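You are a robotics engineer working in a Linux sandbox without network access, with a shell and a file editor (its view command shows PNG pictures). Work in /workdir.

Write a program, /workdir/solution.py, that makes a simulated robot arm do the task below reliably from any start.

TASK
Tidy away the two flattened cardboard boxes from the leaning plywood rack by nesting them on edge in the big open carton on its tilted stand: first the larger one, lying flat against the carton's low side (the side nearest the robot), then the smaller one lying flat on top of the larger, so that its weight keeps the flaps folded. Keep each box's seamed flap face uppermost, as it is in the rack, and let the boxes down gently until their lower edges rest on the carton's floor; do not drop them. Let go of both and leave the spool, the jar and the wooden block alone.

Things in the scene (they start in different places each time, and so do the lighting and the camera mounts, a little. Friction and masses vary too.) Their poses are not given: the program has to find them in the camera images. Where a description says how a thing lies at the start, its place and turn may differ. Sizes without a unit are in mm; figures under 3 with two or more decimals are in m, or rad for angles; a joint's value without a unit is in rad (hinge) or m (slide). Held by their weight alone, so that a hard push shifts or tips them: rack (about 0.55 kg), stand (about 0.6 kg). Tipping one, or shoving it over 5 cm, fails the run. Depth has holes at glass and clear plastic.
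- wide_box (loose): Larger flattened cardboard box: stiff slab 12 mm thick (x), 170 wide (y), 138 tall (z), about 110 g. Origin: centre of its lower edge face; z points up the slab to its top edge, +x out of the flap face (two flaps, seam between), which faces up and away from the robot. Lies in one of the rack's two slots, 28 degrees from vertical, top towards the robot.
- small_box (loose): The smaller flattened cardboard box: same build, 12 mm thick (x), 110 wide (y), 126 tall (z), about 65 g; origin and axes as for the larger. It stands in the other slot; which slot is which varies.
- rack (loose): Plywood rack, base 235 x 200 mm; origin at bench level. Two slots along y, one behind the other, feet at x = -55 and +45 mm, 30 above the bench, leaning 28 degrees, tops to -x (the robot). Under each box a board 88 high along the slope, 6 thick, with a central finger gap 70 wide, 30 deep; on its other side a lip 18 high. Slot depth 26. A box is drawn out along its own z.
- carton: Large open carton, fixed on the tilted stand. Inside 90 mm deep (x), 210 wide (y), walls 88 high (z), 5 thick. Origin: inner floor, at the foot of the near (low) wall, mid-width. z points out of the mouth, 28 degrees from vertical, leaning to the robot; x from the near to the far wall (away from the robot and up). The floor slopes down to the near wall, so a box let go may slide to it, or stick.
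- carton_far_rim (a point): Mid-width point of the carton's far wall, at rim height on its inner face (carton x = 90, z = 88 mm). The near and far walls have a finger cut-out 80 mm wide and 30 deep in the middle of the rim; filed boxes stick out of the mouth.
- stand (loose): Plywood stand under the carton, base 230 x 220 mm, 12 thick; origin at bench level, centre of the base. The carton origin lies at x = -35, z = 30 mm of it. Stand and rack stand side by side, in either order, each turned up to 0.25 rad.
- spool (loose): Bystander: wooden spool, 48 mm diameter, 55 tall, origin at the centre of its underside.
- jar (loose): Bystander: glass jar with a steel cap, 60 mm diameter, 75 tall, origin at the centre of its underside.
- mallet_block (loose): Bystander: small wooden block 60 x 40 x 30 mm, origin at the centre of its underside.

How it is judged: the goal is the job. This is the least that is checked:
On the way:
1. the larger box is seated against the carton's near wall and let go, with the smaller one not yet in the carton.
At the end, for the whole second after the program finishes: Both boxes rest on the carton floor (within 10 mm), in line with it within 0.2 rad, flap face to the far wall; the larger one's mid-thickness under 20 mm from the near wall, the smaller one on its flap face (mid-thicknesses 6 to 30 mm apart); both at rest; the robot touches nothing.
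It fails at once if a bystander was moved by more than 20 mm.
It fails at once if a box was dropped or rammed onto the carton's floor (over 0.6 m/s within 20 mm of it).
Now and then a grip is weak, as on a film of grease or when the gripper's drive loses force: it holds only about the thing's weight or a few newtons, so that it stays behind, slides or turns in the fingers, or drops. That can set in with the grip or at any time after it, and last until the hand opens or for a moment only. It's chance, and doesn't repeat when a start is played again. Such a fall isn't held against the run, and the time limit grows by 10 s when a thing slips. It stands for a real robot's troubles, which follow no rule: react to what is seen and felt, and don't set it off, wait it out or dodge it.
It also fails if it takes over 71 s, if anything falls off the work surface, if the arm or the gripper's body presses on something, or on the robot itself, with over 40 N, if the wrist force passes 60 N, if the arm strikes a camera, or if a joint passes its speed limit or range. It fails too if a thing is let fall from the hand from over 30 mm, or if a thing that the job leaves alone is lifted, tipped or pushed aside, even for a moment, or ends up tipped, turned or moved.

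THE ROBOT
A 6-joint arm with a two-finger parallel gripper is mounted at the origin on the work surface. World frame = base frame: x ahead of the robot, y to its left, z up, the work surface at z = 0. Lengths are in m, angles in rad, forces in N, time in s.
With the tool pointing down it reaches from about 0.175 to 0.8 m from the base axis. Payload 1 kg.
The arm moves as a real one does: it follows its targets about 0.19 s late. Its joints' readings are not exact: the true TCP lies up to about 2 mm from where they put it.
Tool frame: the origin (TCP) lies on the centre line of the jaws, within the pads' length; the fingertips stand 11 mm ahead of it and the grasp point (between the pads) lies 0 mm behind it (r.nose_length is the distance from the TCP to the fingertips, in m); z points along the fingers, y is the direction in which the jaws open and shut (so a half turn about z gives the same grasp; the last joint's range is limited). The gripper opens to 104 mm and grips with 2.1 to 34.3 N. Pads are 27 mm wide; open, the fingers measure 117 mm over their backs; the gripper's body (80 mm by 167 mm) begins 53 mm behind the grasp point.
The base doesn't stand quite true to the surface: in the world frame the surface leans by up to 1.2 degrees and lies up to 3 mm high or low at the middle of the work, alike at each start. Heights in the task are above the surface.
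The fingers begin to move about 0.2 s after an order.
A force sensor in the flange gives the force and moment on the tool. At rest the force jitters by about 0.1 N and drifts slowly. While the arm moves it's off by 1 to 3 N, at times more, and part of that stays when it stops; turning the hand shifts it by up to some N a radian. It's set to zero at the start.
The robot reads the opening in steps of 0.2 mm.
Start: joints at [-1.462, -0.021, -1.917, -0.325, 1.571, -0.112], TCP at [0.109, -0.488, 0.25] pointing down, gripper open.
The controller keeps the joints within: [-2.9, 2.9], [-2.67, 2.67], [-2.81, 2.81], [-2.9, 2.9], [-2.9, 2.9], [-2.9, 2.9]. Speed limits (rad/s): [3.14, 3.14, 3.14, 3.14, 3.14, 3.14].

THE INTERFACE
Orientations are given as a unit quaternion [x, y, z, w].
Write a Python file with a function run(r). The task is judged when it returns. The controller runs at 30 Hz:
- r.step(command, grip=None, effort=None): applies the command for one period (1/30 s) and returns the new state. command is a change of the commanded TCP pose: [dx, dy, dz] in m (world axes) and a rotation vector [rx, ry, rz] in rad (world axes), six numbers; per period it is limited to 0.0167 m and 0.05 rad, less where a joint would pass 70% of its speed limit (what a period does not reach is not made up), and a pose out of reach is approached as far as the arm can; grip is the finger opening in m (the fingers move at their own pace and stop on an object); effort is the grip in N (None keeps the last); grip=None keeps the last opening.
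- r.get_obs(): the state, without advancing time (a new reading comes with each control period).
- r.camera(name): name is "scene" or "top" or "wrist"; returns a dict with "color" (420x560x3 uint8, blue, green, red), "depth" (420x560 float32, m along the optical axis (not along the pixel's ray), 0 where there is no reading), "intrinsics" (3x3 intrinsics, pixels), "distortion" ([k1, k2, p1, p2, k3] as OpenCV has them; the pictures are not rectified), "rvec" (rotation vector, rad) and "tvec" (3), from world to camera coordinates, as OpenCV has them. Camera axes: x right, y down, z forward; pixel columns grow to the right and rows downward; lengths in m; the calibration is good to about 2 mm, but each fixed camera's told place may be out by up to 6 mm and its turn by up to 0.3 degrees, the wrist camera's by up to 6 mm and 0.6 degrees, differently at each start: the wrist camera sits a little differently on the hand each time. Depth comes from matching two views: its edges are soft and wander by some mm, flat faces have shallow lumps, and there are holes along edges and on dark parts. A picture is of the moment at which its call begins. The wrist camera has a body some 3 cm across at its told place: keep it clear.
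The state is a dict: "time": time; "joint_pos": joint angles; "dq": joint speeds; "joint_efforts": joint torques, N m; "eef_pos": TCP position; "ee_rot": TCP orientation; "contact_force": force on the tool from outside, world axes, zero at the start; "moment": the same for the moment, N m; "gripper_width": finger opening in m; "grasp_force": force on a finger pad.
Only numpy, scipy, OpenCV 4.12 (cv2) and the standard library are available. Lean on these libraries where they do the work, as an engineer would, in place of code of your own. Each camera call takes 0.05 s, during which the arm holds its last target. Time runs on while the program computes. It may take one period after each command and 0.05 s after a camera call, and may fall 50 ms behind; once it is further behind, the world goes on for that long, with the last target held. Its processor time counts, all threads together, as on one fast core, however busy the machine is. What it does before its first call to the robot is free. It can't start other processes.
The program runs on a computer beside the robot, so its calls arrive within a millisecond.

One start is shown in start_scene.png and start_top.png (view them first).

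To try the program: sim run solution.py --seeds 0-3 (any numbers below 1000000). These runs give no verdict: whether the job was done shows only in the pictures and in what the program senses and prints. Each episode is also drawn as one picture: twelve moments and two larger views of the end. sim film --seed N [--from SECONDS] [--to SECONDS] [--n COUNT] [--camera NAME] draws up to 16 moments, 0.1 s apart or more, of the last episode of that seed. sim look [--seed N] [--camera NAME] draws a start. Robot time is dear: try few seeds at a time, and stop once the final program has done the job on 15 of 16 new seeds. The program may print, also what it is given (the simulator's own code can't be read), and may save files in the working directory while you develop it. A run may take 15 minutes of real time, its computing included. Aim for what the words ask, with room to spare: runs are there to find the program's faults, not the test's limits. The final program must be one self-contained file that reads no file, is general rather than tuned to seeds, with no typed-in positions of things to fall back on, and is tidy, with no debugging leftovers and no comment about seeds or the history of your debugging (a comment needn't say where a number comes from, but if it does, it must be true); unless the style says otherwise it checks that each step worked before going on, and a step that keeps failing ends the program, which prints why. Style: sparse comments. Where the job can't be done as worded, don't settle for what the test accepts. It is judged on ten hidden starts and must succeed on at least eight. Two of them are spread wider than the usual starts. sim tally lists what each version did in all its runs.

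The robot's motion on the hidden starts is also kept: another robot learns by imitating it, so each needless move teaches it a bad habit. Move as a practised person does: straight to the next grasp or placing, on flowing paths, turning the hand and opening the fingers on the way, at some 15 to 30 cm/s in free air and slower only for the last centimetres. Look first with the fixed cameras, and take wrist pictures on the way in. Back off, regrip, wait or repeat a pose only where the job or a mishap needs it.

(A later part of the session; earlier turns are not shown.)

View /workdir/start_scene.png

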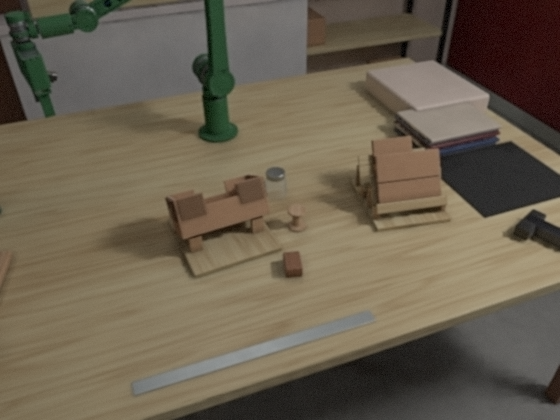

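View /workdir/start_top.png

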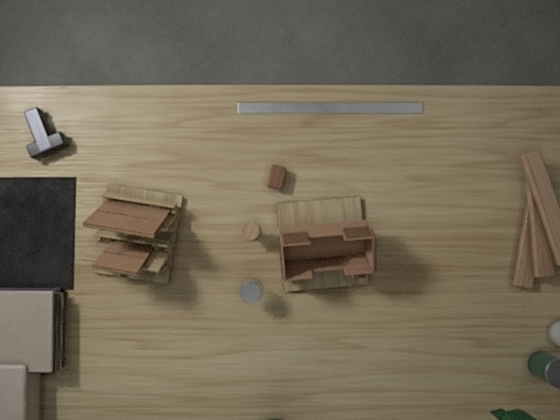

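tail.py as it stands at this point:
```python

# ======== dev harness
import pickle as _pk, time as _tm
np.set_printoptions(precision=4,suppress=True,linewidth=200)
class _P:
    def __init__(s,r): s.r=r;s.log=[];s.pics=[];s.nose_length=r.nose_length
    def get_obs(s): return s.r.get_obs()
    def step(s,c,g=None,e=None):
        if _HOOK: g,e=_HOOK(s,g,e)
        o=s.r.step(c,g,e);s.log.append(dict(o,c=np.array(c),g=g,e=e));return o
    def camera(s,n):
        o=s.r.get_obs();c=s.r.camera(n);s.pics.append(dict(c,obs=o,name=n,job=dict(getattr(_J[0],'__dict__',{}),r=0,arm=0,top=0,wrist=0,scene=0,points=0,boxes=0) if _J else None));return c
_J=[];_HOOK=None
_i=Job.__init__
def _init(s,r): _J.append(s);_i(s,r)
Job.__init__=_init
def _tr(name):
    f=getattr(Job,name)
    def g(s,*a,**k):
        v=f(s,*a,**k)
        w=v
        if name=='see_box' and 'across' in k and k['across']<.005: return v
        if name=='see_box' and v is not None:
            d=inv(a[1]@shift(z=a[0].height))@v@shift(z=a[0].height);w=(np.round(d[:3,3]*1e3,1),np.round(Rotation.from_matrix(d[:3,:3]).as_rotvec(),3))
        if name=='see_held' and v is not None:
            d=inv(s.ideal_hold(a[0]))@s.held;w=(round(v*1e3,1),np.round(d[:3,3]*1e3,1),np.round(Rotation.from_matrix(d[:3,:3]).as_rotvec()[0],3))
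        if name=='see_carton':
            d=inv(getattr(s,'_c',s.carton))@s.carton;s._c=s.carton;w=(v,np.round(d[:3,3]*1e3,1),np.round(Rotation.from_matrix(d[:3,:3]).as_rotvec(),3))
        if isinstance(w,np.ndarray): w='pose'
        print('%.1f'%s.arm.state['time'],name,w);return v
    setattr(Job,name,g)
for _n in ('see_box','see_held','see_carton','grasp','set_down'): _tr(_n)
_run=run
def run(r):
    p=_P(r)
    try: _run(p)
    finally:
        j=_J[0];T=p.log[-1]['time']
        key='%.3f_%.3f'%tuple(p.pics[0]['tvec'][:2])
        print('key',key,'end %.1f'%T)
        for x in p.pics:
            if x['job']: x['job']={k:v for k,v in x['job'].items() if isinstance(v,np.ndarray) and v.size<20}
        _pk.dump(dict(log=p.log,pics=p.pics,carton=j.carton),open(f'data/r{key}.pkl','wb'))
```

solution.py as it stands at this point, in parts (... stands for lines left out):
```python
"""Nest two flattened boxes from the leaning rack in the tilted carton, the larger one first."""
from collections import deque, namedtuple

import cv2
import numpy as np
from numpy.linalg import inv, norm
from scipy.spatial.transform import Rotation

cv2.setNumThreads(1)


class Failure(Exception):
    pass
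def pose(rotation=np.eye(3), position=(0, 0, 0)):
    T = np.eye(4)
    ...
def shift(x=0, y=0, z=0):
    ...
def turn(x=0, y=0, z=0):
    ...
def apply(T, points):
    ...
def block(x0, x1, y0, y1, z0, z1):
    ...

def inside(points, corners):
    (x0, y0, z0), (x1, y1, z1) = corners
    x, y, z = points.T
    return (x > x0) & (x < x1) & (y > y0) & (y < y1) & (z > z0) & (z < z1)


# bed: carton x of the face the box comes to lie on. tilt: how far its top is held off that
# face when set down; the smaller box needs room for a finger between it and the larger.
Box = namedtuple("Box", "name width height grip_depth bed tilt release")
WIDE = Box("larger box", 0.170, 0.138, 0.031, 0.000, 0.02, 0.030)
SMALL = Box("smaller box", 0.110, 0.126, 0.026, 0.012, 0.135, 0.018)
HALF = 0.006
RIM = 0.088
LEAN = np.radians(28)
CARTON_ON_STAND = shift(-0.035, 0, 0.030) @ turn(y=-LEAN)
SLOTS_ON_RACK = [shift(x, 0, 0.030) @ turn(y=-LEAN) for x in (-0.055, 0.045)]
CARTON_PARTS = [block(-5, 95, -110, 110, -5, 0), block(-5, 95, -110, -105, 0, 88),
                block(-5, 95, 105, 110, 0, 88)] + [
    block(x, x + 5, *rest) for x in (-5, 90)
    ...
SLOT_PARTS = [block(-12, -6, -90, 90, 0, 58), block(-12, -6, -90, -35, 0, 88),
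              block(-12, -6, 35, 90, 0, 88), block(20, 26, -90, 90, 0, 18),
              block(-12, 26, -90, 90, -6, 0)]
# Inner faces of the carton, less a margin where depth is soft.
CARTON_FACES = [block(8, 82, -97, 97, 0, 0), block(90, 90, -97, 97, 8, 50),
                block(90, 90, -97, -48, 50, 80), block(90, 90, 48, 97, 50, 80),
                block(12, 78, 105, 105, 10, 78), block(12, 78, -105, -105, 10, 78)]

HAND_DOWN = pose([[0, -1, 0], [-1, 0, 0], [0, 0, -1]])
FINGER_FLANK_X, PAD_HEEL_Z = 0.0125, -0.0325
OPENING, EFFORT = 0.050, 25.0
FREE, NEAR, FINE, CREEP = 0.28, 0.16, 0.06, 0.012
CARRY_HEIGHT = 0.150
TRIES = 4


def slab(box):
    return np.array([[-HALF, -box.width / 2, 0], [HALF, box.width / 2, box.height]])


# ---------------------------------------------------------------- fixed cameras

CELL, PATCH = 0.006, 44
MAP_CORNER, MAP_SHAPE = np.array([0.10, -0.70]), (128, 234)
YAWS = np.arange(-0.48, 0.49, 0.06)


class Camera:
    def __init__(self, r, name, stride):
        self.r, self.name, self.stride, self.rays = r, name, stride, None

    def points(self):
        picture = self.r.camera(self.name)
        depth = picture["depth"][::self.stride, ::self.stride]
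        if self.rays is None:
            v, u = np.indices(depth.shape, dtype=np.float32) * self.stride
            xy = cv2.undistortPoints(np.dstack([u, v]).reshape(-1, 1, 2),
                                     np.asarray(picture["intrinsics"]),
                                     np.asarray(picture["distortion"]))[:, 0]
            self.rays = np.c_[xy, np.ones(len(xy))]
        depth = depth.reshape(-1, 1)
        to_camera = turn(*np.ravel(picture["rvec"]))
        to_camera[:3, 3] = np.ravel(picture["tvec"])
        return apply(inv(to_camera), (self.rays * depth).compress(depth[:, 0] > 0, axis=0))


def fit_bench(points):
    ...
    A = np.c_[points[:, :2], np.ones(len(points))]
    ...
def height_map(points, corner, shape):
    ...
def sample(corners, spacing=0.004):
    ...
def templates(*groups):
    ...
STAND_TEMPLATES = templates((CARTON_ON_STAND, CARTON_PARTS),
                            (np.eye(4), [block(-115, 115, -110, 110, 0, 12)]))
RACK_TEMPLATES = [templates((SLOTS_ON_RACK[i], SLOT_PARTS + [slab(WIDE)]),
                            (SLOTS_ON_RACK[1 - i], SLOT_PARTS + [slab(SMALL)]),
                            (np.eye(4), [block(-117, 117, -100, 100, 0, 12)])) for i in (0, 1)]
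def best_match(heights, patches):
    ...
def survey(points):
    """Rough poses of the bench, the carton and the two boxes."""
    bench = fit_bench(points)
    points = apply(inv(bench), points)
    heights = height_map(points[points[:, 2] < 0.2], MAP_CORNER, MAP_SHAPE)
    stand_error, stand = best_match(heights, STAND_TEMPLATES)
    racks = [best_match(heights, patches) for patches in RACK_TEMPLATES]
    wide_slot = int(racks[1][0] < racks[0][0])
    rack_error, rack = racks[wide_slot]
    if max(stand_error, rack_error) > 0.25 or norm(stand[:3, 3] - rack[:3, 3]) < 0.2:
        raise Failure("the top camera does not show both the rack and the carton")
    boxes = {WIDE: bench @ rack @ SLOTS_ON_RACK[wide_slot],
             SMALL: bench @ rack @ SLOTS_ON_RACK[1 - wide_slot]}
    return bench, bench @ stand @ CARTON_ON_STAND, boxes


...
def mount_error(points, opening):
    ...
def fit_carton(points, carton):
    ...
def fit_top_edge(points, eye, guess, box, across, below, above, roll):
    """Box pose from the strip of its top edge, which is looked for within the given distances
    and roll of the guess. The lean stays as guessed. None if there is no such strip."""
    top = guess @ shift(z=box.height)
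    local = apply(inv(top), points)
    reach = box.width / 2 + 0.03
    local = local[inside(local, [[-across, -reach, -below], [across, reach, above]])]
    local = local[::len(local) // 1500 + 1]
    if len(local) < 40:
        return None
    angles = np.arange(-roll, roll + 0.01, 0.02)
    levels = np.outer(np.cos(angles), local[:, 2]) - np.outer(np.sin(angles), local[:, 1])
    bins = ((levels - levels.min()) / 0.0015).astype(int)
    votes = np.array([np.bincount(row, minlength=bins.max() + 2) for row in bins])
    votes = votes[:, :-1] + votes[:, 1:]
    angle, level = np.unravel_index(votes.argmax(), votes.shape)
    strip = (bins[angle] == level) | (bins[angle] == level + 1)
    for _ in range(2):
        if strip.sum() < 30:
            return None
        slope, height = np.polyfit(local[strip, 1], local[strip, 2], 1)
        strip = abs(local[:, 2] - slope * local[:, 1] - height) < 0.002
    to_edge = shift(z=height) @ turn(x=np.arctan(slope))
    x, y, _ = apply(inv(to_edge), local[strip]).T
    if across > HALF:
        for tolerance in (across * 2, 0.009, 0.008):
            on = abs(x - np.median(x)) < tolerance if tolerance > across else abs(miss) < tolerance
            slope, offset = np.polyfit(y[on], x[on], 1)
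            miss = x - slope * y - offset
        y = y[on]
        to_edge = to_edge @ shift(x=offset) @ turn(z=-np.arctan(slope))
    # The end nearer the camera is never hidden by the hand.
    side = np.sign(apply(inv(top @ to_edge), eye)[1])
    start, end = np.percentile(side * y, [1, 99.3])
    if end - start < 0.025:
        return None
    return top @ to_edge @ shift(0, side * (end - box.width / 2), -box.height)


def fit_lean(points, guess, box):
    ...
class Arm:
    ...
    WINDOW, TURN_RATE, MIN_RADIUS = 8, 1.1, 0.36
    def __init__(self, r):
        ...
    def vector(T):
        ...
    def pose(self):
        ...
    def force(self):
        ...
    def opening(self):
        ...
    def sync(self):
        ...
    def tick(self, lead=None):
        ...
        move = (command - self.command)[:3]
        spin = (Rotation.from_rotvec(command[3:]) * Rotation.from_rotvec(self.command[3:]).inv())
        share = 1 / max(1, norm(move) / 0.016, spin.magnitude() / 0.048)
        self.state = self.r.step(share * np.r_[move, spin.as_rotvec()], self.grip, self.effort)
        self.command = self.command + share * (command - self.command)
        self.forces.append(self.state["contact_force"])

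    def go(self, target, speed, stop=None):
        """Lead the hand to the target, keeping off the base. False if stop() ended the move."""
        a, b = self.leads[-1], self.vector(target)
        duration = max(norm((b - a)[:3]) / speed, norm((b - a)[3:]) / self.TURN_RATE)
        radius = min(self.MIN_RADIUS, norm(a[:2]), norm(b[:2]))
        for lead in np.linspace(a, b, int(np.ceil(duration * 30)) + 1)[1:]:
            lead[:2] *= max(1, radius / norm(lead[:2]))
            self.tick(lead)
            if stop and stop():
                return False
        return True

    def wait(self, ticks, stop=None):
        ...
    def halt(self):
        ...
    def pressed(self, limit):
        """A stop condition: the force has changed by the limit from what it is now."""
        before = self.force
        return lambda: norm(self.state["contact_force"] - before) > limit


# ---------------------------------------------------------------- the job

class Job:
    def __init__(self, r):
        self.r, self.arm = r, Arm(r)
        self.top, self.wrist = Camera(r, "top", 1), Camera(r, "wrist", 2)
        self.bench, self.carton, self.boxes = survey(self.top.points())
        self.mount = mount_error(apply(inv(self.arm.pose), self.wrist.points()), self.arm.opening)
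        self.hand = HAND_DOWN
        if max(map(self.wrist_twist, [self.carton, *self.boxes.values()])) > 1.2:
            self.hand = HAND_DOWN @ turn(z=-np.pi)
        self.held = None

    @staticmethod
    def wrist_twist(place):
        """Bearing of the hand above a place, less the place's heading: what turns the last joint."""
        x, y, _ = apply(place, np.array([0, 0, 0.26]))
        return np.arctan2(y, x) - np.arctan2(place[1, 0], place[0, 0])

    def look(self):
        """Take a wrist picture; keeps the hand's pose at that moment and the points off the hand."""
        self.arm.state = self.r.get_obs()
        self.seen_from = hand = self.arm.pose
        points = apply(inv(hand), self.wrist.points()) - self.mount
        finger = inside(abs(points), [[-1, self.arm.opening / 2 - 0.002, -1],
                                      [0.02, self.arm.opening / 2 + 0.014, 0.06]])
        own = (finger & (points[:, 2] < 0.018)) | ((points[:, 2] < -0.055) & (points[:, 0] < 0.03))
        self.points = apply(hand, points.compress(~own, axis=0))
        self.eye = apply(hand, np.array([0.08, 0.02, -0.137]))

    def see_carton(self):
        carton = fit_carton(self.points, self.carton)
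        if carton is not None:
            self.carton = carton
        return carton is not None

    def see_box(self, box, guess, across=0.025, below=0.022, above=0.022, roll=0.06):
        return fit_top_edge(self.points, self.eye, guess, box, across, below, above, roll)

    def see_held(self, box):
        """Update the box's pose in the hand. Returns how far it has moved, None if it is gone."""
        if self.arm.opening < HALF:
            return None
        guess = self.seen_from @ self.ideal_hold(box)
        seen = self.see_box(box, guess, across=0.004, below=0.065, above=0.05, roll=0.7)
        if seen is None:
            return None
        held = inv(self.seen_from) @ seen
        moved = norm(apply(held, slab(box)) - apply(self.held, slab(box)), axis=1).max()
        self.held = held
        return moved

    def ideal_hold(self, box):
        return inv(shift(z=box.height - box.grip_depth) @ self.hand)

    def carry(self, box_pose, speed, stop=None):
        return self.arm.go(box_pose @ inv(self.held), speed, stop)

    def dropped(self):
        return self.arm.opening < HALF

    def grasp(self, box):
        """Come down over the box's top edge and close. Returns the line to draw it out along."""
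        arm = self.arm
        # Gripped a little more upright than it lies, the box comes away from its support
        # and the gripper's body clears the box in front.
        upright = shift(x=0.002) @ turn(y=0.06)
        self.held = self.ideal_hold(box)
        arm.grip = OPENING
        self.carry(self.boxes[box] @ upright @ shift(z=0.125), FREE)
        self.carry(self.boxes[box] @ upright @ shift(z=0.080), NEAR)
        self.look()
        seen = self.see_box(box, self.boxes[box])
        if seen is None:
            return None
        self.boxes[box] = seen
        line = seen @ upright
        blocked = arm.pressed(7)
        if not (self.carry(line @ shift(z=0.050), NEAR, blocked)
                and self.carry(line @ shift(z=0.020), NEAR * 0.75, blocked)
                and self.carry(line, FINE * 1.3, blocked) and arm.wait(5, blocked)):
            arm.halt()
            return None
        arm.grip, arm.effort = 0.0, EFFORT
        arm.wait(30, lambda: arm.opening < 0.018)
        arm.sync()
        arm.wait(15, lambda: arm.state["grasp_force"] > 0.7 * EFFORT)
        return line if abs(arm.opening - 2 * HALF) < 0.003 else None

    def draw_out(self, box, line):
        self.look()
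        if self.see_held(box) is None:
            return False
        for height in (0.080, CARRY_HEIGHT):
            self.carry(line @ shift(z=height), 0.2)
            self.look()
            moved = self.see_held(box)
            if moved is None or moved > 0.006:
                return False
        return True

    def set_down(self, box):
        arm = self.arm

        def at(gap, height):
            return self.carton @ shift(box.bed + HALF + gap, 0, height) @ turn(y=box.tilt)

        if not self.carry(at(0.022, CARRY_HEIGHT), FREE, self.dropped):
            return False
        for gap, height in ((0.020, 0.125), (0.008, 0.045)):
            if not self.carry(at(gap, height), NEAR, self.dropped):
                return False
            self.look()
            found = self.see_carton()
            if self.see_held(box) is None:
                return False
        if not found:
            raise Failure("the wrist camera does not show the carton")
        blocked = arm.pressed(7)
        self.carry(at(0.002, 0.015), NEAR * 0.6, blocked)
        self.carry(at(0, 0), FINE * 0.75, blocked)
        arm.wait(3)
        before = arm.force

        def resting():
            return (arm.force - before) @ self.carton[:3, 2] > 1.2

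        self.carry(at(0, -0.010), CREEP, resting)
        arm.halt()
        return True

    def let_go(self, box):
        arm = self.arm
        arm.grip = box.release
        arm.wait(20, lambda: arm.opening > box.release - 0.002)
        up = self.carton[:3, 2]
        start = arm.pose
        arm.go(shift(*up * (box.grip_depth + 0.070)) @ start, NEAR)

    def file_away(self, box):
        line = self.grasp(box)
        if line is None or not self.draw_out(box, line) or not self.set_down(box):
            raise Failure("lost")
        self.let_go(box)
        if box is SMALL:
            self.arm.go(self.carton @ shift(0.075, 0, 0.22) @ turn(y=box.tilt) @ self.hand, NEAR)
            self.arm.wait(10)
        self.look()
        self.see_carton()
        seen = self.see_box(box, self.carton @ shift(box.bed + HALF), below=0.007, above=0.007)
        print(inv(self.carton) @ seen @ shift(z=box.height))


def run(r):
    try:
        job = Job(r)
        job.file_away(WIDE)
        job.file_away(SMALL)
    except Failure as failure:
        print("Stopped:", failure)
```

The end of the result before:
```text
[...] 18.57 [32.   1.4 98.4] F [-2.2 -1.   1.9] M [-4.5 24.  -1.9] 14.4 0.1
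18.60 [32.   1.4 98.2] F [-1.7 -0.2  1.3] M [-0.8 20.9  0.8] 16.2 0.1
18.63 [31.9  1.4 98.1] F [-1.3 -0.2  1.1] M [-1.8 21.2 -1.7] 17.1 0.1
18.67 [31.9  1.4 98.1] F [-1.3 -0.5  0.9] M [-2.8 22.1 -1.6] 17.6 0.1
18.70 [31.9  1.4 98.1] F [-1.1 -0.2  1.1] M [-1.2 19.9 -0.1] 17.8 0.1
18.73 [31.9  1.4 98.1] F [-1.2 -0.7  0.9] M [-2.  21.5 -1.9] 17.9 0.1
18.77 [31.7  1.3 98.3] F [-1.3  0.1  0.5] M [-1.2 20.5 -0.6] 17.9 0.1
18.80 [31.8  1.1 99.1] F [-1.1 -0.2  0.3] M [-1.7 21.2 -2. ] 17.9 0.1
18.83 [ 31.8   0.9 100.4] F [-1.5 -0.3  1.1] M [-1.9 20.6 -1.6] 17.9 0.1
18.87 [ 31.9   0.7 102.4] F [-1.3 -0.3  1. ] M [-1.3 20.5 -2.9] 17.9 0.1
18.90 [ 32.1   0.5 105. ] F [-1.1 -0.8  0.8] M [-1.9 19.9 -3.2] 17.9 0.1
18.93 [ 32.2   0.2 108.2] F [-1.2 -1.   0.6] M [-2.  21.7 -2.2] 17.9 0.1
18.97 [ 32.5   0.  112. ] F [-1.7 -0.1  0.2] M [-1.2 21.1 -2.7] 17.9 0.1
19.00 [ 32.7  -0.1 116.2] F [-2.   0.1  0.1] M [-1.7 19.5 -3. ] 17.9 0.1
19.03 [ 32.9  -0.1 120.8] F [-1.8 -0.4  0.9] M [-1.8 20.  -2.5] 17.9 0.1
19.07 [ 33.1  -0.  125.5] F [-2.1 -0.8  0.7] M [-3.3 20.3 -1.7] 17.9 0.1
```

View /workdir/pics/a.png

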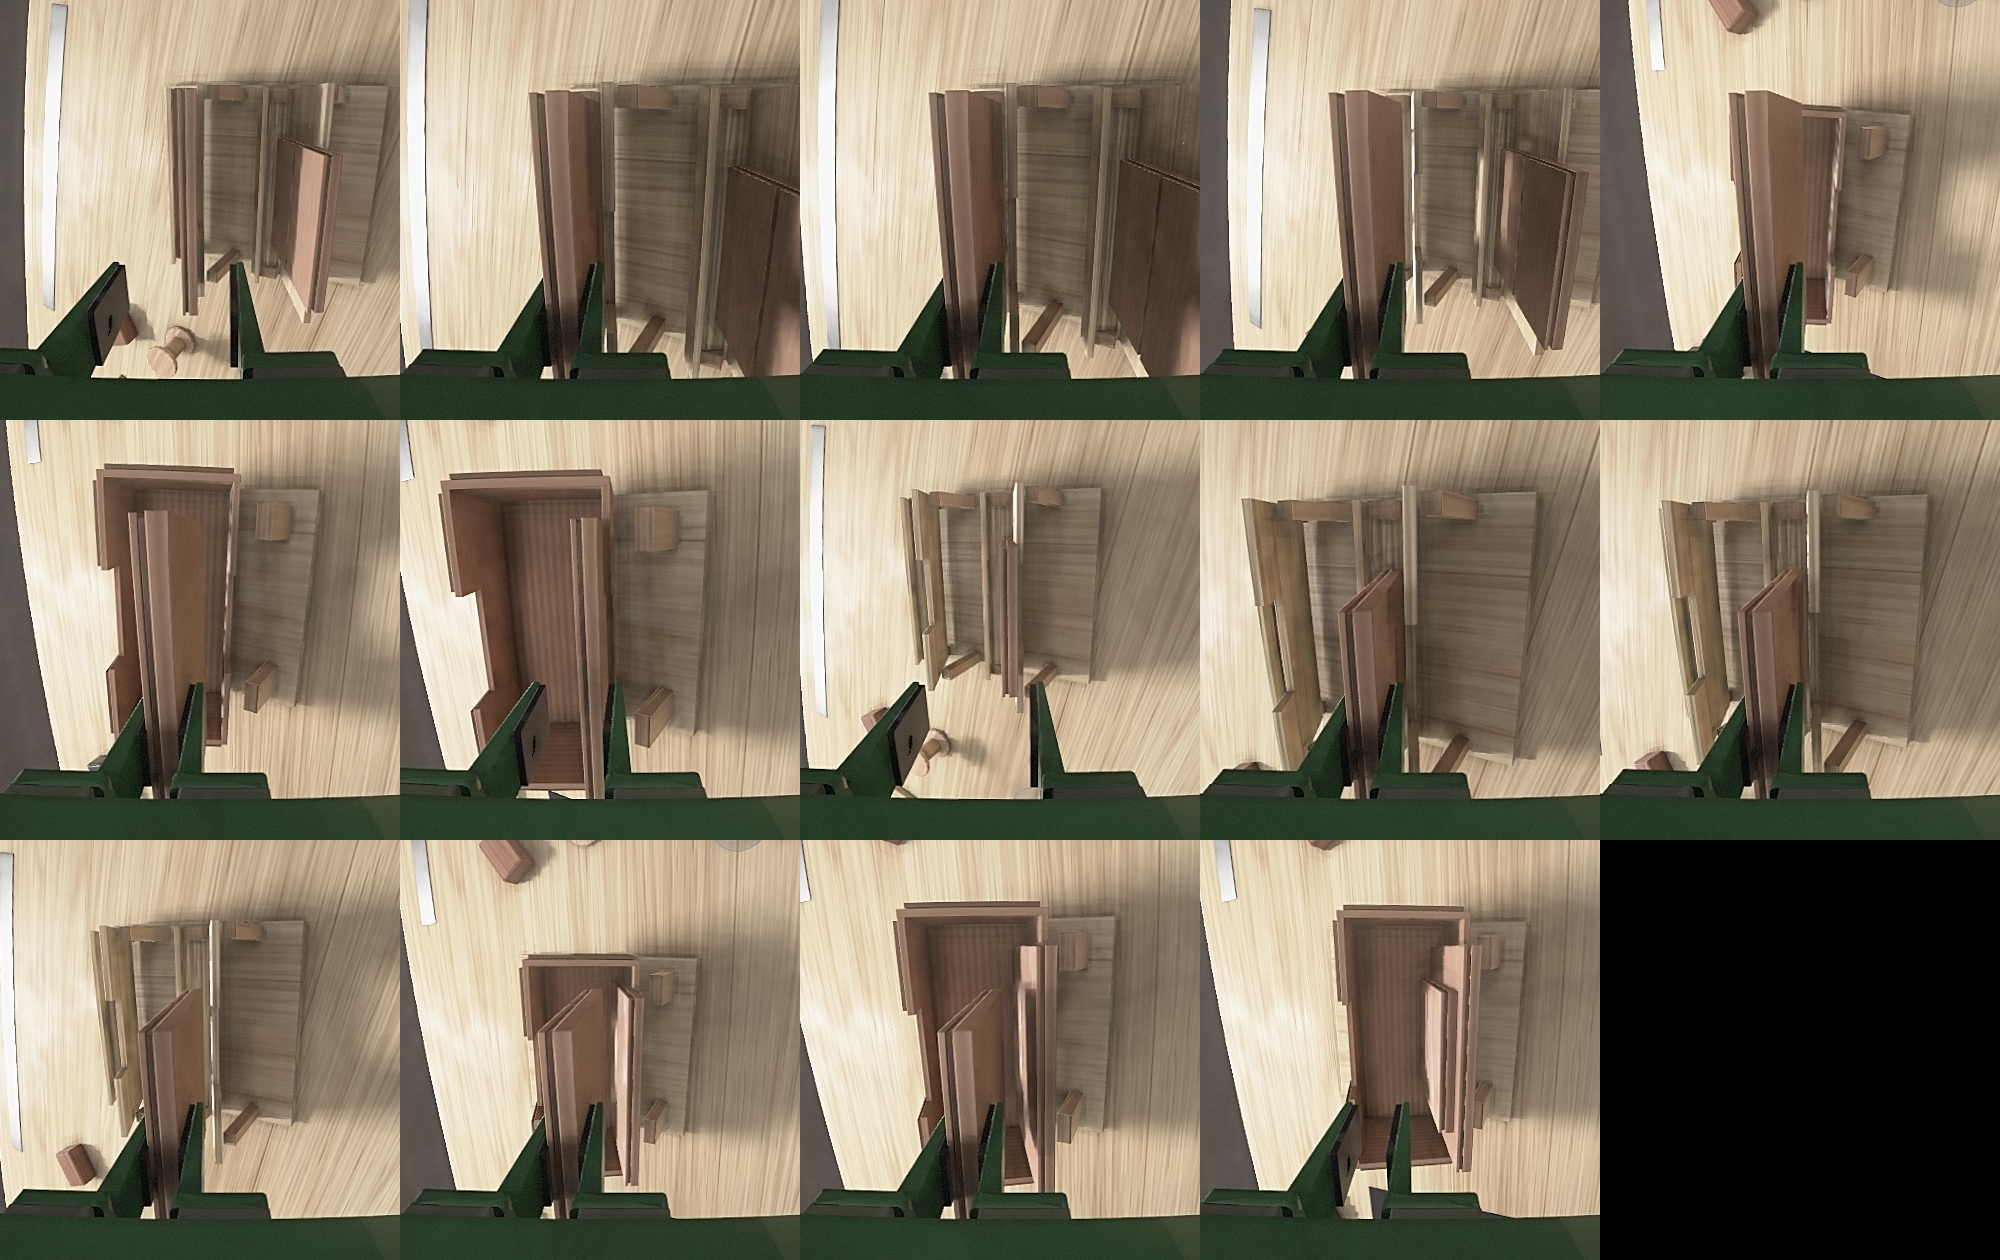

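```bash
cd /workdir; python3 - <<'E'
s=open('solution.py').read()
def rep(a,b):
    global s
    assert s.count(a)==1,a
    s=s.replace(a,b)
rep("from scipy.spatial.transform","from scipy.spatial import cKDTree\nfrom scipy.spatial.transform")
rep('''# bed: carton x of the face the box comes to lie on. tilt: how far its top is held off that
# face when set down; the smaller box needs room for a finger between it and the larger.
Box = namedtuple("Box", "name width height grip_depth bed tilt release")
WIDE = Box("larger box", 0.170, 0.138, 0.031, 0.000, 0.02, 0.030)
SMALL = Box("smaller box", 0.110, 0.126, 0.026, 0.012, 0.135, 0.018)''',
'''# entry: height above the carton's floor on arrival. bed: carton x of the face the box comes to
# lie on. tilt: how far its top is held off that face as it is set down; the smaller box needs
# room for a finger between it and the larger. release: opening that lets it go.
Box = namedtuple("Box", "name width height grip_depth entry bed tilt release")
WIDE = Box("larger box", 0.170, 0.138, 0.031, 0.150, 0.000, 0.02, 0.030)
SMALL = Box("smaller box", 0.110, 0.126, 0.026, 0.165, 0.012, 0.135, 0.018)''')
rep('''OPENING, EFFORT = 0.050, 25.0
FREE, NEAR, FINE, CREEP = 0.28, 0.16, 0.06, 0.012
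CARRY_HEIGHT = 0.150
TRIES = 4


def slab(box):
    return np.array([[-HALF, -box.width / 2, 0], [HALF, box.width / 2, box.height]])
''','''GRIPPER_BODY = block(-42, 42, -86, 86, -200, -50)
OPENING, EFFORT, FULL_EFFORT = 0.044, 16.0, 34.0
FREE, NEAR, FINE, CREEP = 0.28, 0.16, 0.045, 0.012
DRAW_OUT = 0.150
SLIP = 0.005
TRIES = 4


def slab(box, margin=0.0):
    corners = np.array([[-HALF, -box.width / 2, 0], [HALF, box.width / 2, box.height]])
    return corners + [[-margin], [margin]]
''')
rep('''    def points(self):
        picture = self.r.camera(self.name)
''','''    def points(self, picture=None):
        picture = picture or self.r.camera(self.name)
''')
rep('''    boxes = {WIDE: bench @ rack @ SLOTS_ON_RACK[wide_slot],
             SMALL: bench @ rack @ SLOTS_ON_RACK[1 - wide_slot]}
    return bench, bench @ stand @ CARTON_ON_STAND, boxes
''','''    slots = {WIDE: bench @ rack @ SLOTS_ON_RACK[wide_slot],
             SMALL: bench @ rack @ SLOTS_ON_RACK[1 - wide_slot]}
    return bench, bench @ stand @ CARTON_ON_STAND, slots


def fit_fallen(points, box, upright):
    """Pose of the largest flat patch, taken for the box's flap face with its top edge in view
    and turned as little as can be from upright. None if the patch has not the box's width."""
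    if len(points) < 100:
        return None
    a, b, c = points[np.random.default_rng(0).integers(len(points), size=(3, 400))]
    normals = np.cross(b - a, c - a)
    normals /= norm(normals, axis=1, keepdims=True) + 1e-12
    on = abs(normals @ points.T - (normals * a).sum(1, keepdims=True)) < 0.003
    face = points[on[np.argmax(on.sum(1) * normals.any(1))]]
    centre = np.median(face, axis=0)
    u, v, normal = np.linalg.svd(face - face.mean(0), full_matrices=False)[2]
    cells = np.rint((face - centre) @ np.c_[u, v] / 0.003).astype(int)
    cells -= cells.min(0)
    mask = np.zeros(cells.max(0) + 1, np.uint8)
    mask[tuple(cells.T)] = 1
    labels = cv2.connectedComponents(cv2.dilate(mask, np.ones((3, 3))))[1][tuple(cells.T)]
    face = face[labels == np.bincount(labels).argmax()]
    angle = np.radians(cv2.minAreaRect((face @ np.c_[u, v]).astype(np.float32))[2])
    z = max((np.cos(t) * u + np.sin(t) * v for t in angle + np.arange(4) * np.pi / 2),
            key=lambda axis: axis @ upright[:3, 2])
    x = normal * np.sign(normal @ upright[:3, 0])
    frame = pose(np.c_[x, np.cross(z, x), z], face.mean(0))
    low, high = np.percentile(apply(inv(frame), face), [1, 99], axis=0)
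    if abs(high[1] - low[1] - box.width) > 0.03 or high[2] - low[2] < 0.025:
        return None
    return frame @ shift(-HALF, (low[1] + high[1]) / 2, high[2] - box.height)
''')
rep('''        for tolerance in (across * 2, 0.009, 0.008):
            on = abs(x - np.median(x)) < tolerance if tolerance > across else abs(miss) < tolerance
            slope, offset = np.polyfit(y[on], x[on], 1)
            miss = x - slope * y - offset
''','''        miss = x - np.median(x)
        for tolerance in (0.016, 0.009, 0.008):
            on = abs(miss) < tolerance
            if on.sum() < 30:
                return None
            slope, offset = np.polyfit(y[on], x[on], 1)
            miss = x - slope * y - offset
''')
rep('''    def go(self, target, speed, stop=None):
        """Lead the hand to the target, keeping off the base. False if stop() ended the move."""
''','''    def go(self, target, speed, stop=None, share=1.0):
        """Lead the hand a share of the way to the target, keeping off the base.
        False if stop() ended the move."""
''')
rep('''        for lead in np.linspace(a, b, int(np.ceil(duration * 30)) + 1)[1:]:''',
'''        for lead in np.linspace(a, a + share * (b - a), int(np.ceil(share * duration * 30)) + 1)[1:]:''')
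s=s[:s.index("class Job:")]+'''class Job:
    def __init__(self, r):
        self.r, self.arm = r, Arm(r)
        self.wrist = Camera(r, "wrist", 2)
        self.fixed = {name: Camera(r, name, 1) for name in ("scene", "top")}
        self.first = {name: r.camera(name) for name in self.fixed}
        self.bench, self.carton, self.slots = survey(self.fixed["top"].points(self.first["top"]))
        self.boxes = dict(self.slots)
        self.mount = mount_error(apply(inv(self.arm.pose), self.wrist.points()), self.arm.opening)
        self.hand = HAND_DOWN
        if max(map(self.wrist_twist, [self.carton, *self.slots.values()])) > 1.2:
            self.hand = HAND_DOWN @ turn(z=-np.pi)
        self.carton_seen = False
        self.held = self.seen_from = self.points = self.eye = None

    @staticmethod
    def wrist_twist(place):
        """Bearing of the hand above a place less the place's heading; the last joint makes it up."""
        x, y, _ = apply(place, np.array([0, 0, 0.26]))
        return np.arctan2(y, x) - np.arctan2(place[1, 0], place[0, 0])

    # Seeing

    def look(self):
        """Take a wrist picture; keeps the hand's pose at that moment and the points off the hand."""
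        self.arm.state = self.r.get_obs()
        self.seen_from = hand = self.arm.pose
        points = apply(inv(hand), self.wrist.points()) - self.mount
        jaw = self.arm.opening / 2
        finger = inside(abs(points), [[-1, jaw - 0.002, -1], [0.02, jaw + 0.014, 0.06]])
        own = (finger & (points[:, 2] < 0.018)) | ((points[:, 2] < -0.055) & (points[:, 0] < 0.03))
        self.points = apply(hand, points.compress(~own, axis=0))
        self.eye = apply(hand, WRIST_EYE)

    def see_carton(self):
        carton = fit_carton(self.points, self.carton)
        if carton is not None:
            self.carton, self.carton_seen = carton, True

    def see_box(self, box, guess, across=0.025, below=0.022, above=0.022, roll=0.12):
        return fit_top_edge(self.points, self.eye, guess, box, across, below, above, roll)

    def see_held(self, box):
        """Look at the box in the hand and update the hold. Returns how far the box has moved
        in the fingers, None if it is gone."""
        self.look()
        seen = self.see_box(box, self.seen_from @ self.ideal_hold(box), across=0.004,
                            below=0.065, above=0.05, roll=0.7)
        if seen is None or self.empty():
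            return None
        held = inv(self.seen_from) @ seen
        moved = norm(apply(held, slab(box)) - apply(self.held, slab(box)), axis=1).max()
        self.held = held
        if moved > SLIP:
            self.arm.effort = FULL_EFFORT
        return moved

    def see_seated(self, box):
        """Whether the last picture shows the box on the floor, flat on its bed."""
        self.see_carton()
        bed = self.carton @ shift(box.bed + HALF)
        seen = self.see_box(box, bed, across=0.016 if box is WIDE else 0.004,
                            below=0.007, above=0.007)
        if seen is not None and box is SMALL:
            seen = fit_lean(self.points, seen, box)
        if seen is None:
            return False
        # The larger box rests on the rim, so its top goes back as its foot stands off.
        foot, top = apply(inv(bed) @ seen, np.array([[0, 0, 0], [0, 0, box.height]]))
        if abs(foot[0]) > (0.004 if box is WIDE else 0.008) or abs(top[2] - box.height) > 0.005:
            return False
        self.boxes[box] = seen
        return True

    def search(self, box):
        """Find a fallen box among the points that have changed for the fixed cameras."""
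        other = SMALL if box is WIDE else WIDE
        for name, camera in self.fixed.items():
            before, now = camera.points(self.first[name]), camera.points()
            before, now = (p[inside(apply(inv(self.bench), p), block(150, 850, -600, 600, 6, 230))]
                           for p in (before, now))
            now = now[~inside(apply(inv(self.arm.pose), now), block(-110, 110, -95, 95, -400, 20))]
            fresh = now[~inside(apply(inv(self.boxes[other]), now), slab(other, 0.012))]
            for owner, slot in self.slots.items():
                before = before[~inside(apply(inv(slot), before), slab(owner, 0.015))]
                fresh = fresh[~inside(apply(inv(slot), fresh), block(-25, 5, -110, 110, -20, 95))]
            fresh = fresh[cKDTree(before).query(fresh)[0] > 0.007]
            found = fit_fallen(fresh, box, self.carton)
            if found is None:
                continue
            hand = found @ inv(self.ideal_hold(box))
            lowest = apply(inv(self.bench) @ hand, sample(GRIPPER_BODY, 1))[:, 2].min()
            if (found[2, 2] < 0.35 or found[:3, 2] @ self.carton[:3, 2] < 0.65 or lowest < 0.005
                    or inside(apply(inv(hand), now), GRIPPER_BODY).sum() > 40):
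                raise Failure(f"the {box.name} has fallen where its top edge cannot be gripped")
            return found
        raise Failure(f"the {box.name} has fallen and its flap face is not in view")

    # Handling

    def ideal_hold(self, box):
        return inv(shift(z=box.height - box.grip_depth) @ self.hand)

    def carry(self, box_pose, speed, stop=None, share=1.0):
        return self.arm.go(box_pose @ inv(self.held), speed, stop, share)

    def empty(self):
        return self.arm.opening < HALF

    def open(self, opening):
        self.arm.grip = opening
        self.arm.wait(20, lambda: self.arm.opening > opening - 0.002)

    def rise(self, box, height):
        """Withdraw along the fingers until the hand is that far above a filed box's top."""
        hand = self.arm.pose
        lacking = box.height + height - apply(inv(self.carton), hand[:3, 3])[2]
        self.arm.go(shift(*self.carton[:3, 2] * max(lacking, 0)) @ hand, NEAR)

    def approach(self, box):
        self.held = self.ideal_hold(box)
        self.arm.grip = OPENING
        self.carry(self.boxes[box] @ GRASP_LINE @ shift(z=0.125), FREE)
        self.carry(self.boxes[box] @ GRASP_LINE @ shift(z=0.080), NEAR)

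    def grasp(self, box, pace):
        """From above the box, come down over its top edge and close. Whether it is gripped."""
        arm = self.arm
        self.look()
        seen = self.see_box(box, self.boxes[box])
        if seen is None:
            return False
        self.boxes[box], self.held = seen, self.ideal_hold(box)
        line = seen @ GRASP_LINE
        start = (inv(line) @ arm.pose @ self.held)[2, 3]
        blocked = arm.pressed(7)
        for height, speed in ((0.050, NEAR), (0.020, 0.12), (0.0, 0.08)):
            if height <= max(start, 0) and not self.carry(line @ shift(z=height), pace * speed,
                                                          blocked):
                arm.halt()
                return False
        arm.wait(5)
        arm.grip, arm.effort = 0.0, EFFORT
        arm.wait(30, lambda: arm.opening < 0.018)
        arm.sync()
        arm.wait(6, lambda: arm.state["grasp_force"] > 0.7 * EFFORT)
        return abs(arm.opening - 2 * HALF) < 0.003

    def draw_out(self, box):
        """Draw the box out along its own z. If it slips, let it back down. Whether it is out."""
        line = self.boxes[box] @ GRASP_LINE
        for height in (0.070, 0.110, DRAW_OUT):
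            self.carry(line @ shift(z=height), 0.2, self.empty)
            moved = self.see_held(box)
            if moved is None or moved > SLIP:
                self.arm.halt()
                self.arm.wait(6)
                if self.see_held(box) is not None:
                    self.lower(line, FINE * 1.5)
                return False
        lacking = 0.150 - (inv(self.bench) @ line @ shift(z=DRAW_OUT))[2, 3]
        if lacking > 0:
            self.carry(shift(z=lacking + 0.02) @ line @ shift(z=DRAW_OUT), NEAR)
        return True

    def lower(self, place, speed):
        """Let the held box down the last of the way, until the floor is felt. Whether it was."""
        arm = self.arm
        blocked = arm.pressed(4)
        if (self.carry(place @ shift(z=0.012), speed, blocked)
                and self.carry(place, FINE, blocked) and arm.wait(3, blocked)):
            before, up = arm.force, place[:3, 2]

            def resting():
                return (arm.force - before) @ up > 1.0

            felt = not self.carry(place @ shift(z=-0.009), CREEP, resting)
        else:
            felt = False
        arm.halt()
        return felt

    def set_down(self, box):
        """Carry the box to the carton and stand it in the corner of the floor and its bed.
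        Whether it is still in the hand."""
        def at(gap, height):
            return self.carton @ shift(box.bed + HALF + gap, 0, height) @ turn(y=box.tilt)

        def step(gap, height, speed, share=1.0):
            return self.carry(at(gap, height), speed, self.empty, share) and (
                self.see_held(box) is not None)

        if not (step(0.022, box.entry, FREE, 0.5) and self.carry(at(0.022, box.entry), FREE, self.empty)
                and step(0.020, box.entry - 0.025, NEAR) and step(0.009, 0.050, NEAR)):
            return False
        self.see_carton()
        if not step(0.002, 0.020, 0.11):
            return False
        self.see_carton()
        if not self.carton_seen:
            raise Failure("the wrist camera does not show the carton")
        for _ in range(TRIES):
            if self.lower(at(0, 0), FINE * 1.5):
                return True
            # Stopped early or nothing felt: the box may have moved in the fingers.
            self.arm.wait(6)
            if self.see_held(box) is None:
                return False
            self.see_carton()
            foot = inv(at(0, 0)) @ self.seen_from @ self.held
            if abs(foot[2, 3]) < 0.003 and abs(foot[2, 1]) < 0.04 and abs(foot[0, 3]) < 0.004:
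                return True
            if not step(0.006, max(foot[2, 3], 0) + 0.015, FINE * 1.5):
                return False
        raise Failure(f"the {box.name} does not go down to the carton's floor")

    def withdraw(self, box):
        """Let go and leave the carton. Whether the box is then seated."""
        self.open(box.release)
        self.rise(box, 0.070)
        if box is SMALL:
            # From here the wrist camera sees the flap face.
            self.arm.go(self.carton @ shift(0.075, 0, 0.22) @ turn(y=box.tilt) @ self.hand, NEAR)
            self.arm.wait(10)
        self.look()
        return self.see_seated(box)

    def recover(self, box):
        """Bring the open hand above the box again, wherever it is now."""
        self.arm.halt()
        self.open(OPENING)
        self.look()
        seen = self.see_box(box, self.boxes[box], across=0.014, below=0.008, above=0.008)
        offset = inv(self.boxes[box]) @ self.arm.pose
        if seen is not None and norm(offset[:2, 3]) < 0.03:
            return
        self.rise(box, 0.100)
        self.arm.wait(12)
        self.boxes[box] = self.search(box)
        self.held = self.ideal_hold(box)
        above = self.boxes[box] @ GRASP_LINE @ shift(z=0.125) @ inv(self.held)
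        if above[2, 3] < 0.22:
            self.arm.go(shift(z=0.22 - above[2, 3]) @ above, FREE)
        self.approach(box)

    def file_away(self, box):
        self.approach(box)
        for attempt in range(TRIES):
            if attempt:
                print(f"Taking the {box.name} again.")
                self.recover(box)
            if not (self.grasp(box, 0.6 if attempt else 1.0) and self.draw_out(box)):
                continue
            if not self.set_down(box):
                self.arm.halt()
                if abs(apply(inv(self.carton), self.arm.pose[:3, 3])[1]) > 0.06:
                    continue
            if self.withdraw(box):
                return
        raise Failure(f"the {box.name} is not seated in the carton after {TRIES} tries")


def run(r):
    try:
        job = Job(r)
        job.file_away(WIDE)
        job.file_away(SMALL)
        if not job.see_seated(WIDE):
            raise Failure("the larger box has shifted under the smaller")
        print("Both boxes are nested in the carton.")
    except Failure as failure:
        print("Stopped:", failure)
'''
rep('''GRIPPER_BODY =''','''WRIST_EYE = np.array([0.08, 0.02, -0.137])
# Gripped a little more upright than it lies, a box comes away from its support and the
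# gripper's body clears the box in front.
GRASP_LINE = shift(x=0.002) @ turn(y=0.06)
GRIPPER_BODY =''')
open('solution.py','w').write(s)
t=open('tail.py').read()
t=t.replace("for _n in ('see_box','see_held','see_carton','grasp','set_down'): _tr(_n)","for _n in ('see_box','see_held','see_carton','grasp','set_down','draw_out','lower','see_seated','search'): _tr(_n)")
t=t.replace("        if isinstance(w,np.ndarray)","""        if name=='see_held' and v is not None and v<.0035: return v
        if name=='see_seated':
            d=inv(s.carton)@s.boxes[a[0]];w=(v,np.round(d[:3,3]*1e3,1),np.round(Rotation.from_matrix(d[:3,:3]).as_rotvec(),3))
        if name=='search':
            d=inv(s.carton)@v;w=(np.round(d[:3,3]*1e3,1),np.round(Rotation.from_matrix(d[:3,:3]).as_rotvec(),3))
        if name in('grasp','draw_out','lower','set_down') and v: return v
        if name=='see_carton' and norm(w[1])<2.5: return v
        if isinstance(w,np.ndarray)""").replace("print('%.1f'%s.arm.state['time'],name,w)","print('%.1f'%s.arm.state['time'],name,*(w if isinstance(w,tuple) else [w]))")
t=t.replace("        print('key',key,'end %.1f'%T)","""        gf=[(round(l['time'],1),round(l['grasp_force'],1)) for a,b,l in zip(p.log,p.log[3:],p.log[4:]) if l['g']==0 and a['gripper_width']<.0125 and l['grasp_force']<12]
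        print('key',key,'end %.1f'%T,'j6 %.2f'%max(abs(l['joint_pos'][5]) for l in p.log),'lowgrip',gf[:2],gf[-1:])""")
open('tail.py','w').write(t)
E
cat solution.py tail.py > dev.py; sim run dev.py --seeds 2-7
```

```text
seed 2: ran (21.07 s, 0.05 s of it while the program computed)
  peaks (forces smoothed over 0.04 s; joint_speed as a share of its limit): {'wrist_N': 9.26, 'joint_speed': 0.31}
  printed:
    3.5 see_box [-7.9  0.6  2.8] [-0.016 -0.    -0.029]
    10.3 see_box [-1.1 -0.4  0.2] [ 0.001 -0.     0.002]
    10.3 see_seated True [ 4.9 -0.3  0.2] [ 0.001 -0.     0.002]
    12.2 see_box [-6.7  4.   3.2] [-0.016 -0.    -0.052]
    19.7 see_seated True [17.3 -0.7  0.1] [0.001 0.006 0.   ]
    19.7 see_box [ 0.6 -0.7  0.3] [ 0.001 -0.     0.004]
    19.7 see_seated True [ 6.6 -0.5  0.3] [ 0.001 -0.     0.004]
    Both boxes are nested in the carton.
    key -0.165_-0.279 end 19.7 j6 2.21 lowgrip [] []
seed 3: ran (19.77 s, 0.16 s of it while the program computed)
  peaks (forces smoothed over 0.04 s; joint_speed as a share of its limit): {'wrist_N': 7.88, 'joint_speed': 0.34}
  printed:
    1.8 see_box [-1.4  9.   7.5] [-0.007 -0.    -0.023]
    8.7 see_box [-1.6  0.6  0.3] [-0.002  0.     0.   ]
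    8.7 see_seated True [4.4 0.4 0.3] [-0.002  0.     0.   ]
    10.8 see_box [-1.2 12.3  7.3] [-0.008 -0.    -0.029]
    18.3 see_seated True [17.2  1.8  0.3] [0.002 0.006 0.   ]
    18.3 see_box [0.2 0.1 0.4] [ 0.001  0.    -0.004]
    18.3 see_seated True [6.2 0.3 0.4] [ 0.001  0.    -0.004]
    Both boxes are nested in the carton.
    key -0.168_-0.283 end 18.3 j6 2.34 lowgrip [] []
seed 4: ran (22.17 s, 0.09 s of it while the program computed)
  peaks (forces smoothed over 0.04 s; joint_speed as a share of its limit): {'wrist_N': 8.07, 'joint_speed': 0.33}
  printed:
    3.7 see_box [4.8 1.7 7.3] [-0.012 -0.    -0.03 ]
    9.0 see_carton None [8.7 5.6 2.8] [ 0.011 -0.006  0.011]
    10.9 see_box [-0.1  0.6 -0.7] [-0.001 -0.    -0.003]
    10.9 see_seated True [ 5.9  0.5 -0.7] [-0.001 -0.    -0.003]
    13.1 see_box [4.8 2.1 7.1] [-0.008 -0.    -0.036]
    20.8 see_seated True [20.3  0.9 -0.8] [-0.002 -0.018  0.   ]
    20.8 see_box [ 1.2  1.1 -1. ] [ 0.002  0.    -0.002]
    20.8 see_seated True [ 7.2  1.4 -1. ] [ 0.002  0.    -0.002]
    Both boxes are nested in the carton.
    key -0.187_-0.236 end 20.8 j6 2.39 lowgrip [] []
seed 5: ran (20.12 s, 0.1 s of it while the program computed)
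  peaks (forces smoothed over 0.04 s; joint_speed as a share of its limit): {'wrist_N': 5.64, 'joint_speed': 0.31}
  printed:
    1.6 see_box [-0.8  3.2  7.9] [ 0.001 -0.     0.002]
    8.7 see_box [-0.5 -0.8 -0.6] [-0. -0. -0.]
    8.7 see_seated True [ 5.5 -0.8 -0.6] [-0. -0. -0.]
    11.0 see_box [-0.9  7.5  7.8] [ 0.001  0.    -0.001]
    18.7 see_seated True [20.7  1.2 -0.7] [-0.002 -0.022  0.   ]
    18.7 see_box [ 1.1 -0.4 -0.9] [ 0.     0.    -0.008]
    18.7 see_seated True [ 7.1 -0.3 -0.9] [ 0.     0.    -0.008]
    Both boxes are nested in the carton.
    key -0.177_-0.269 end 18.7 j6 2.29 lowgrip [] []
seed 6: ran (21.42 s)
  peaks (forces smoothed over 0.04 s; joint_speed as a share of its limit): {'wrist_N': 5.58, 'joint_speed': 0.3}
  printed:
    3.5 see_box [5.  8.  2.7] [ 0.005  0.    -0.011]
    8.5 see_carton None [-0.2  7.1  0.7] [-0.008  0.    -0.033]
    10.5 see_box [-0.2  0.9 -0.3] [ 0.     0.    -0.003]
    10.5 see_seated True [ 5.8  0.9 -0.3] [ 0.     0.    -0.003]
    12.5 see_box [ 5.2 -4.4  2.6] [ 0.005  0.    -0.018]
    20.1 see_seated True [21.3  1.7 -0.5] [ 0.001 -0.026 -0.   ]
    20.1 see_box [ 1.1  2.2 -0.7] [ 0.001  0.    -0.011]
    20.1 see_seated True [ 7.1  2.3 -0.7] [ 0.001  0.    -0.011]
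    Both boxes are nested in the carton.
    key -0.194_-0.262 end 20.1 j6 2.07 lowgrip [] []
seed 7: ran (19.9 s, 0.08 s of it while the program computed)
  peaks (forces smoothed over 0.04 s; joint_speed as a share of its limit): {'wrist_N': 6.87, 'joint_speed': 0.34}
  printed:
    2.2 see_box [2.5 6.4 4.9] [-0.002 -0.    -0.015]
    9.0 see_box [-1.  -0.   0.4] [ 0.001  0.    -0.002]
    9.0 see_seated True [5.  0.2 0.4] [ 0.001  0.    -0.002]
    11.0 see_box [2.4 7.2 4.2] [-0.004 -0.    -0.014]
    18.6 see_seated True [20.4  1.9  0.5] [ 0.001 -0.019 -0.   ]
    18.6 see_box [0.7 0.7 0.3] [ 0.     0.    -0.012]
    18.6 see_seated True [6.7 0.7 0.3] [ 0.     0.    -0.012]
    Both boxes are nested in the carton.
    key -0.182_-0.261 end 18.6 j6 2.01 lowgrip [] []
seed 2 drawn, picture: /workdir/pics/film_18_2.png
seed 3 drawn, picture: /workdir/pics/film_18_3.png
seed 4 drawn, picture: /workdir/pics/film_18_4.png
seed 5 drawn, picture: /workdir/pics/film_18_5.png
seed 6 drawn, picture: /workdir/pics/film_18_6.png
seed 7 drawn, picture: /workdir/pics/film_18_7.png
6 run
```

View /workdir/pics/film_18_6.png

```bash
cd /workdir; sim run dev.py --seeds 8-15 | grep -v -e see_box -e drawn -e peaks
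```

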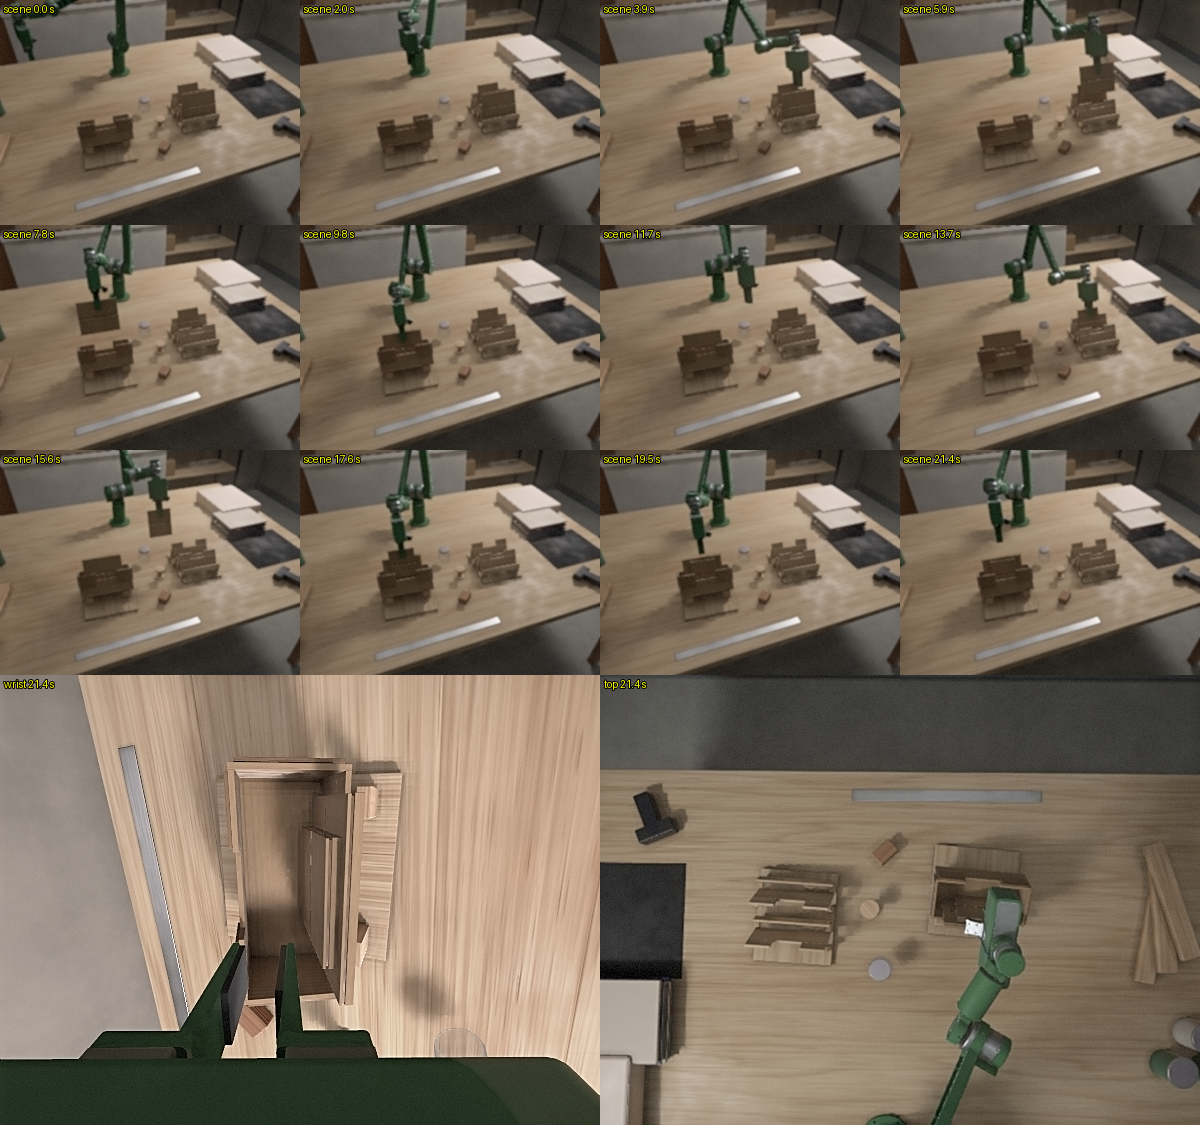

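```text
seed 8: ran (21.84 s, 0.23 s of it while the program computed)
  printed:
    10.4 see_seated True [ 5.1  0.9 -0.7] [-0.001  0.     0.005]
    20.4 see_seated True [20.2  1.2 -0.6] [ 0.    -0.017 -0.   ]
    20.4 see_seated True [ 7.   1.1 -0.8] [ 0.002  0.    -0.004]
    Both boxes are nested in the carton.
    key -0.155_-0.239 end 20.4 j6 1.93 lowgrip [] []
seed 9: ran (19.65 s, 0.17 s of it while the program computed)
  printed:
    8.9 see_seated True [ 5.8  1.2 -0.7] [ 0.    -0.     0.004]
    18.2 see_seated True [16.7  1.  -0.8] [-0.002  0.01  -0.   ]
    18.2 see_seated True [ 6.6  0.4 -1. ] [ 0.001 -0.     0.002]
    Both boxes are nested in the carton.
    key -0.196_-0.250 end 18.2 j6 1.48 lowgrip [(12.3, 12.0), (12.4, 12.0)] [(16.7, 12.0)]
seed 10: ran (22.06 s, 0.14 s of it while the program computed)
  printed:
    10.5 see_seated True [ 5.1  0.2 -0.8] [ 0.    -0.     0.003]
    20.6 see_seated True [19.5  0.3 -0.6] [ 0.004 -0.012 -0.   ]
    20.6 see_seated True [ 7.3  0.2 -0.5] [ 0.002  0.    -0.   ]
    Both boxes are nested in the carton.
    key -0.202_-0.293 end 20.6 j6 2.02 lowgrip [] []
seed 11: ran (21.19 s, 0.24 s of it while the program computed)
  printed:
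    10.2 see_seated True [ 5.3 -1.2  0. ] [-0.001 -0.    -0.   ]
    19.7 see_seated True [20.6  0.9  0.3] [ 0.002 -0.021 -0.   ]
    19.7 see_seated True [7.  0.2 0.1] [ 0.    -0.     0.001]
    Both boxes are nested in the carton.
    key -0.160_-0.262 end 19.7 j6 2.18 lowgrip [] []
seed 12: ran (21.55 s, 0.77 s of it while the program computed)
  printed:
    9.8 see_seated True [ 5.4  0.2 -0.7] [-0.001  0.     0.002]
    20.1 see_seated True [18.7  3.3 -0.6] [ 0.005 -0.006 -0.   ]
    20.1 see_seated True [ 6.9  1.8 -0.7] [ 0.001  0.    -0.007]
    Both boxes are nested in the carton.
    key -0.155_-0.277 end 20.1 j6 2.54 lowgrip [] []
seed 13: ran (20.29 s, 0.24 s of it while the program computed)
  printed:
    9.0 see_seated True [ 5.8 -0.7 -1.1] [-0.    -0.    -0.002]
    18.9 see_seated True [20.   0.9 -0.9] [-0.001 -0.016  0.   ]
    18.9 see_seated True [ 6.9 -1.1 -1.1] [-0.    -0.    -0.007]
    Both boxes are nested in the carton.
    key -0.176_-0.245 end 18.9 j6 2.11 lowgrip [] []
seed 14: ran (19.91 s, 0.12 s of it while the program computed)
  printed:
    9.0 see_seated True [ 4.9  0.7 -0.4] [ 0.    -0.     0.003]
    18.6 see_seated True [19.6  2.4 -0.2] [ 0.    -0.012 -0.   ]
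    18.6 see_seated True [ 6.8  0.4 -0.2] [-0.002 -0.    -0.014]
    Both boxes are nested in the carton.
    key -0.189_-0.277 end 18.6 j6 1.99 lowgrip [] []
seed 15: ran (23.33 s, 0.92 s of it while the program computed)
  printed:
    11.6 see_seated True [ 5.5  1.5 -1.1] [-0.002 -0.    -0.007]
    15.6 see_held 3.6 [ 0.  -3.5  0.3] -0.007
    22.0 see_seated True [20.5  2.3 -1. ] [ 0.001 -0.02  -0.   ]
    22.0 see_seated True [ 6.9  2.5 -1.1] [-0.001 -0.    -0.003]
    Both boxes are nested in the carton.
    key -0.204_-0.262 end 22.0 j6 2.21 lowgrip [] []
8 run
```

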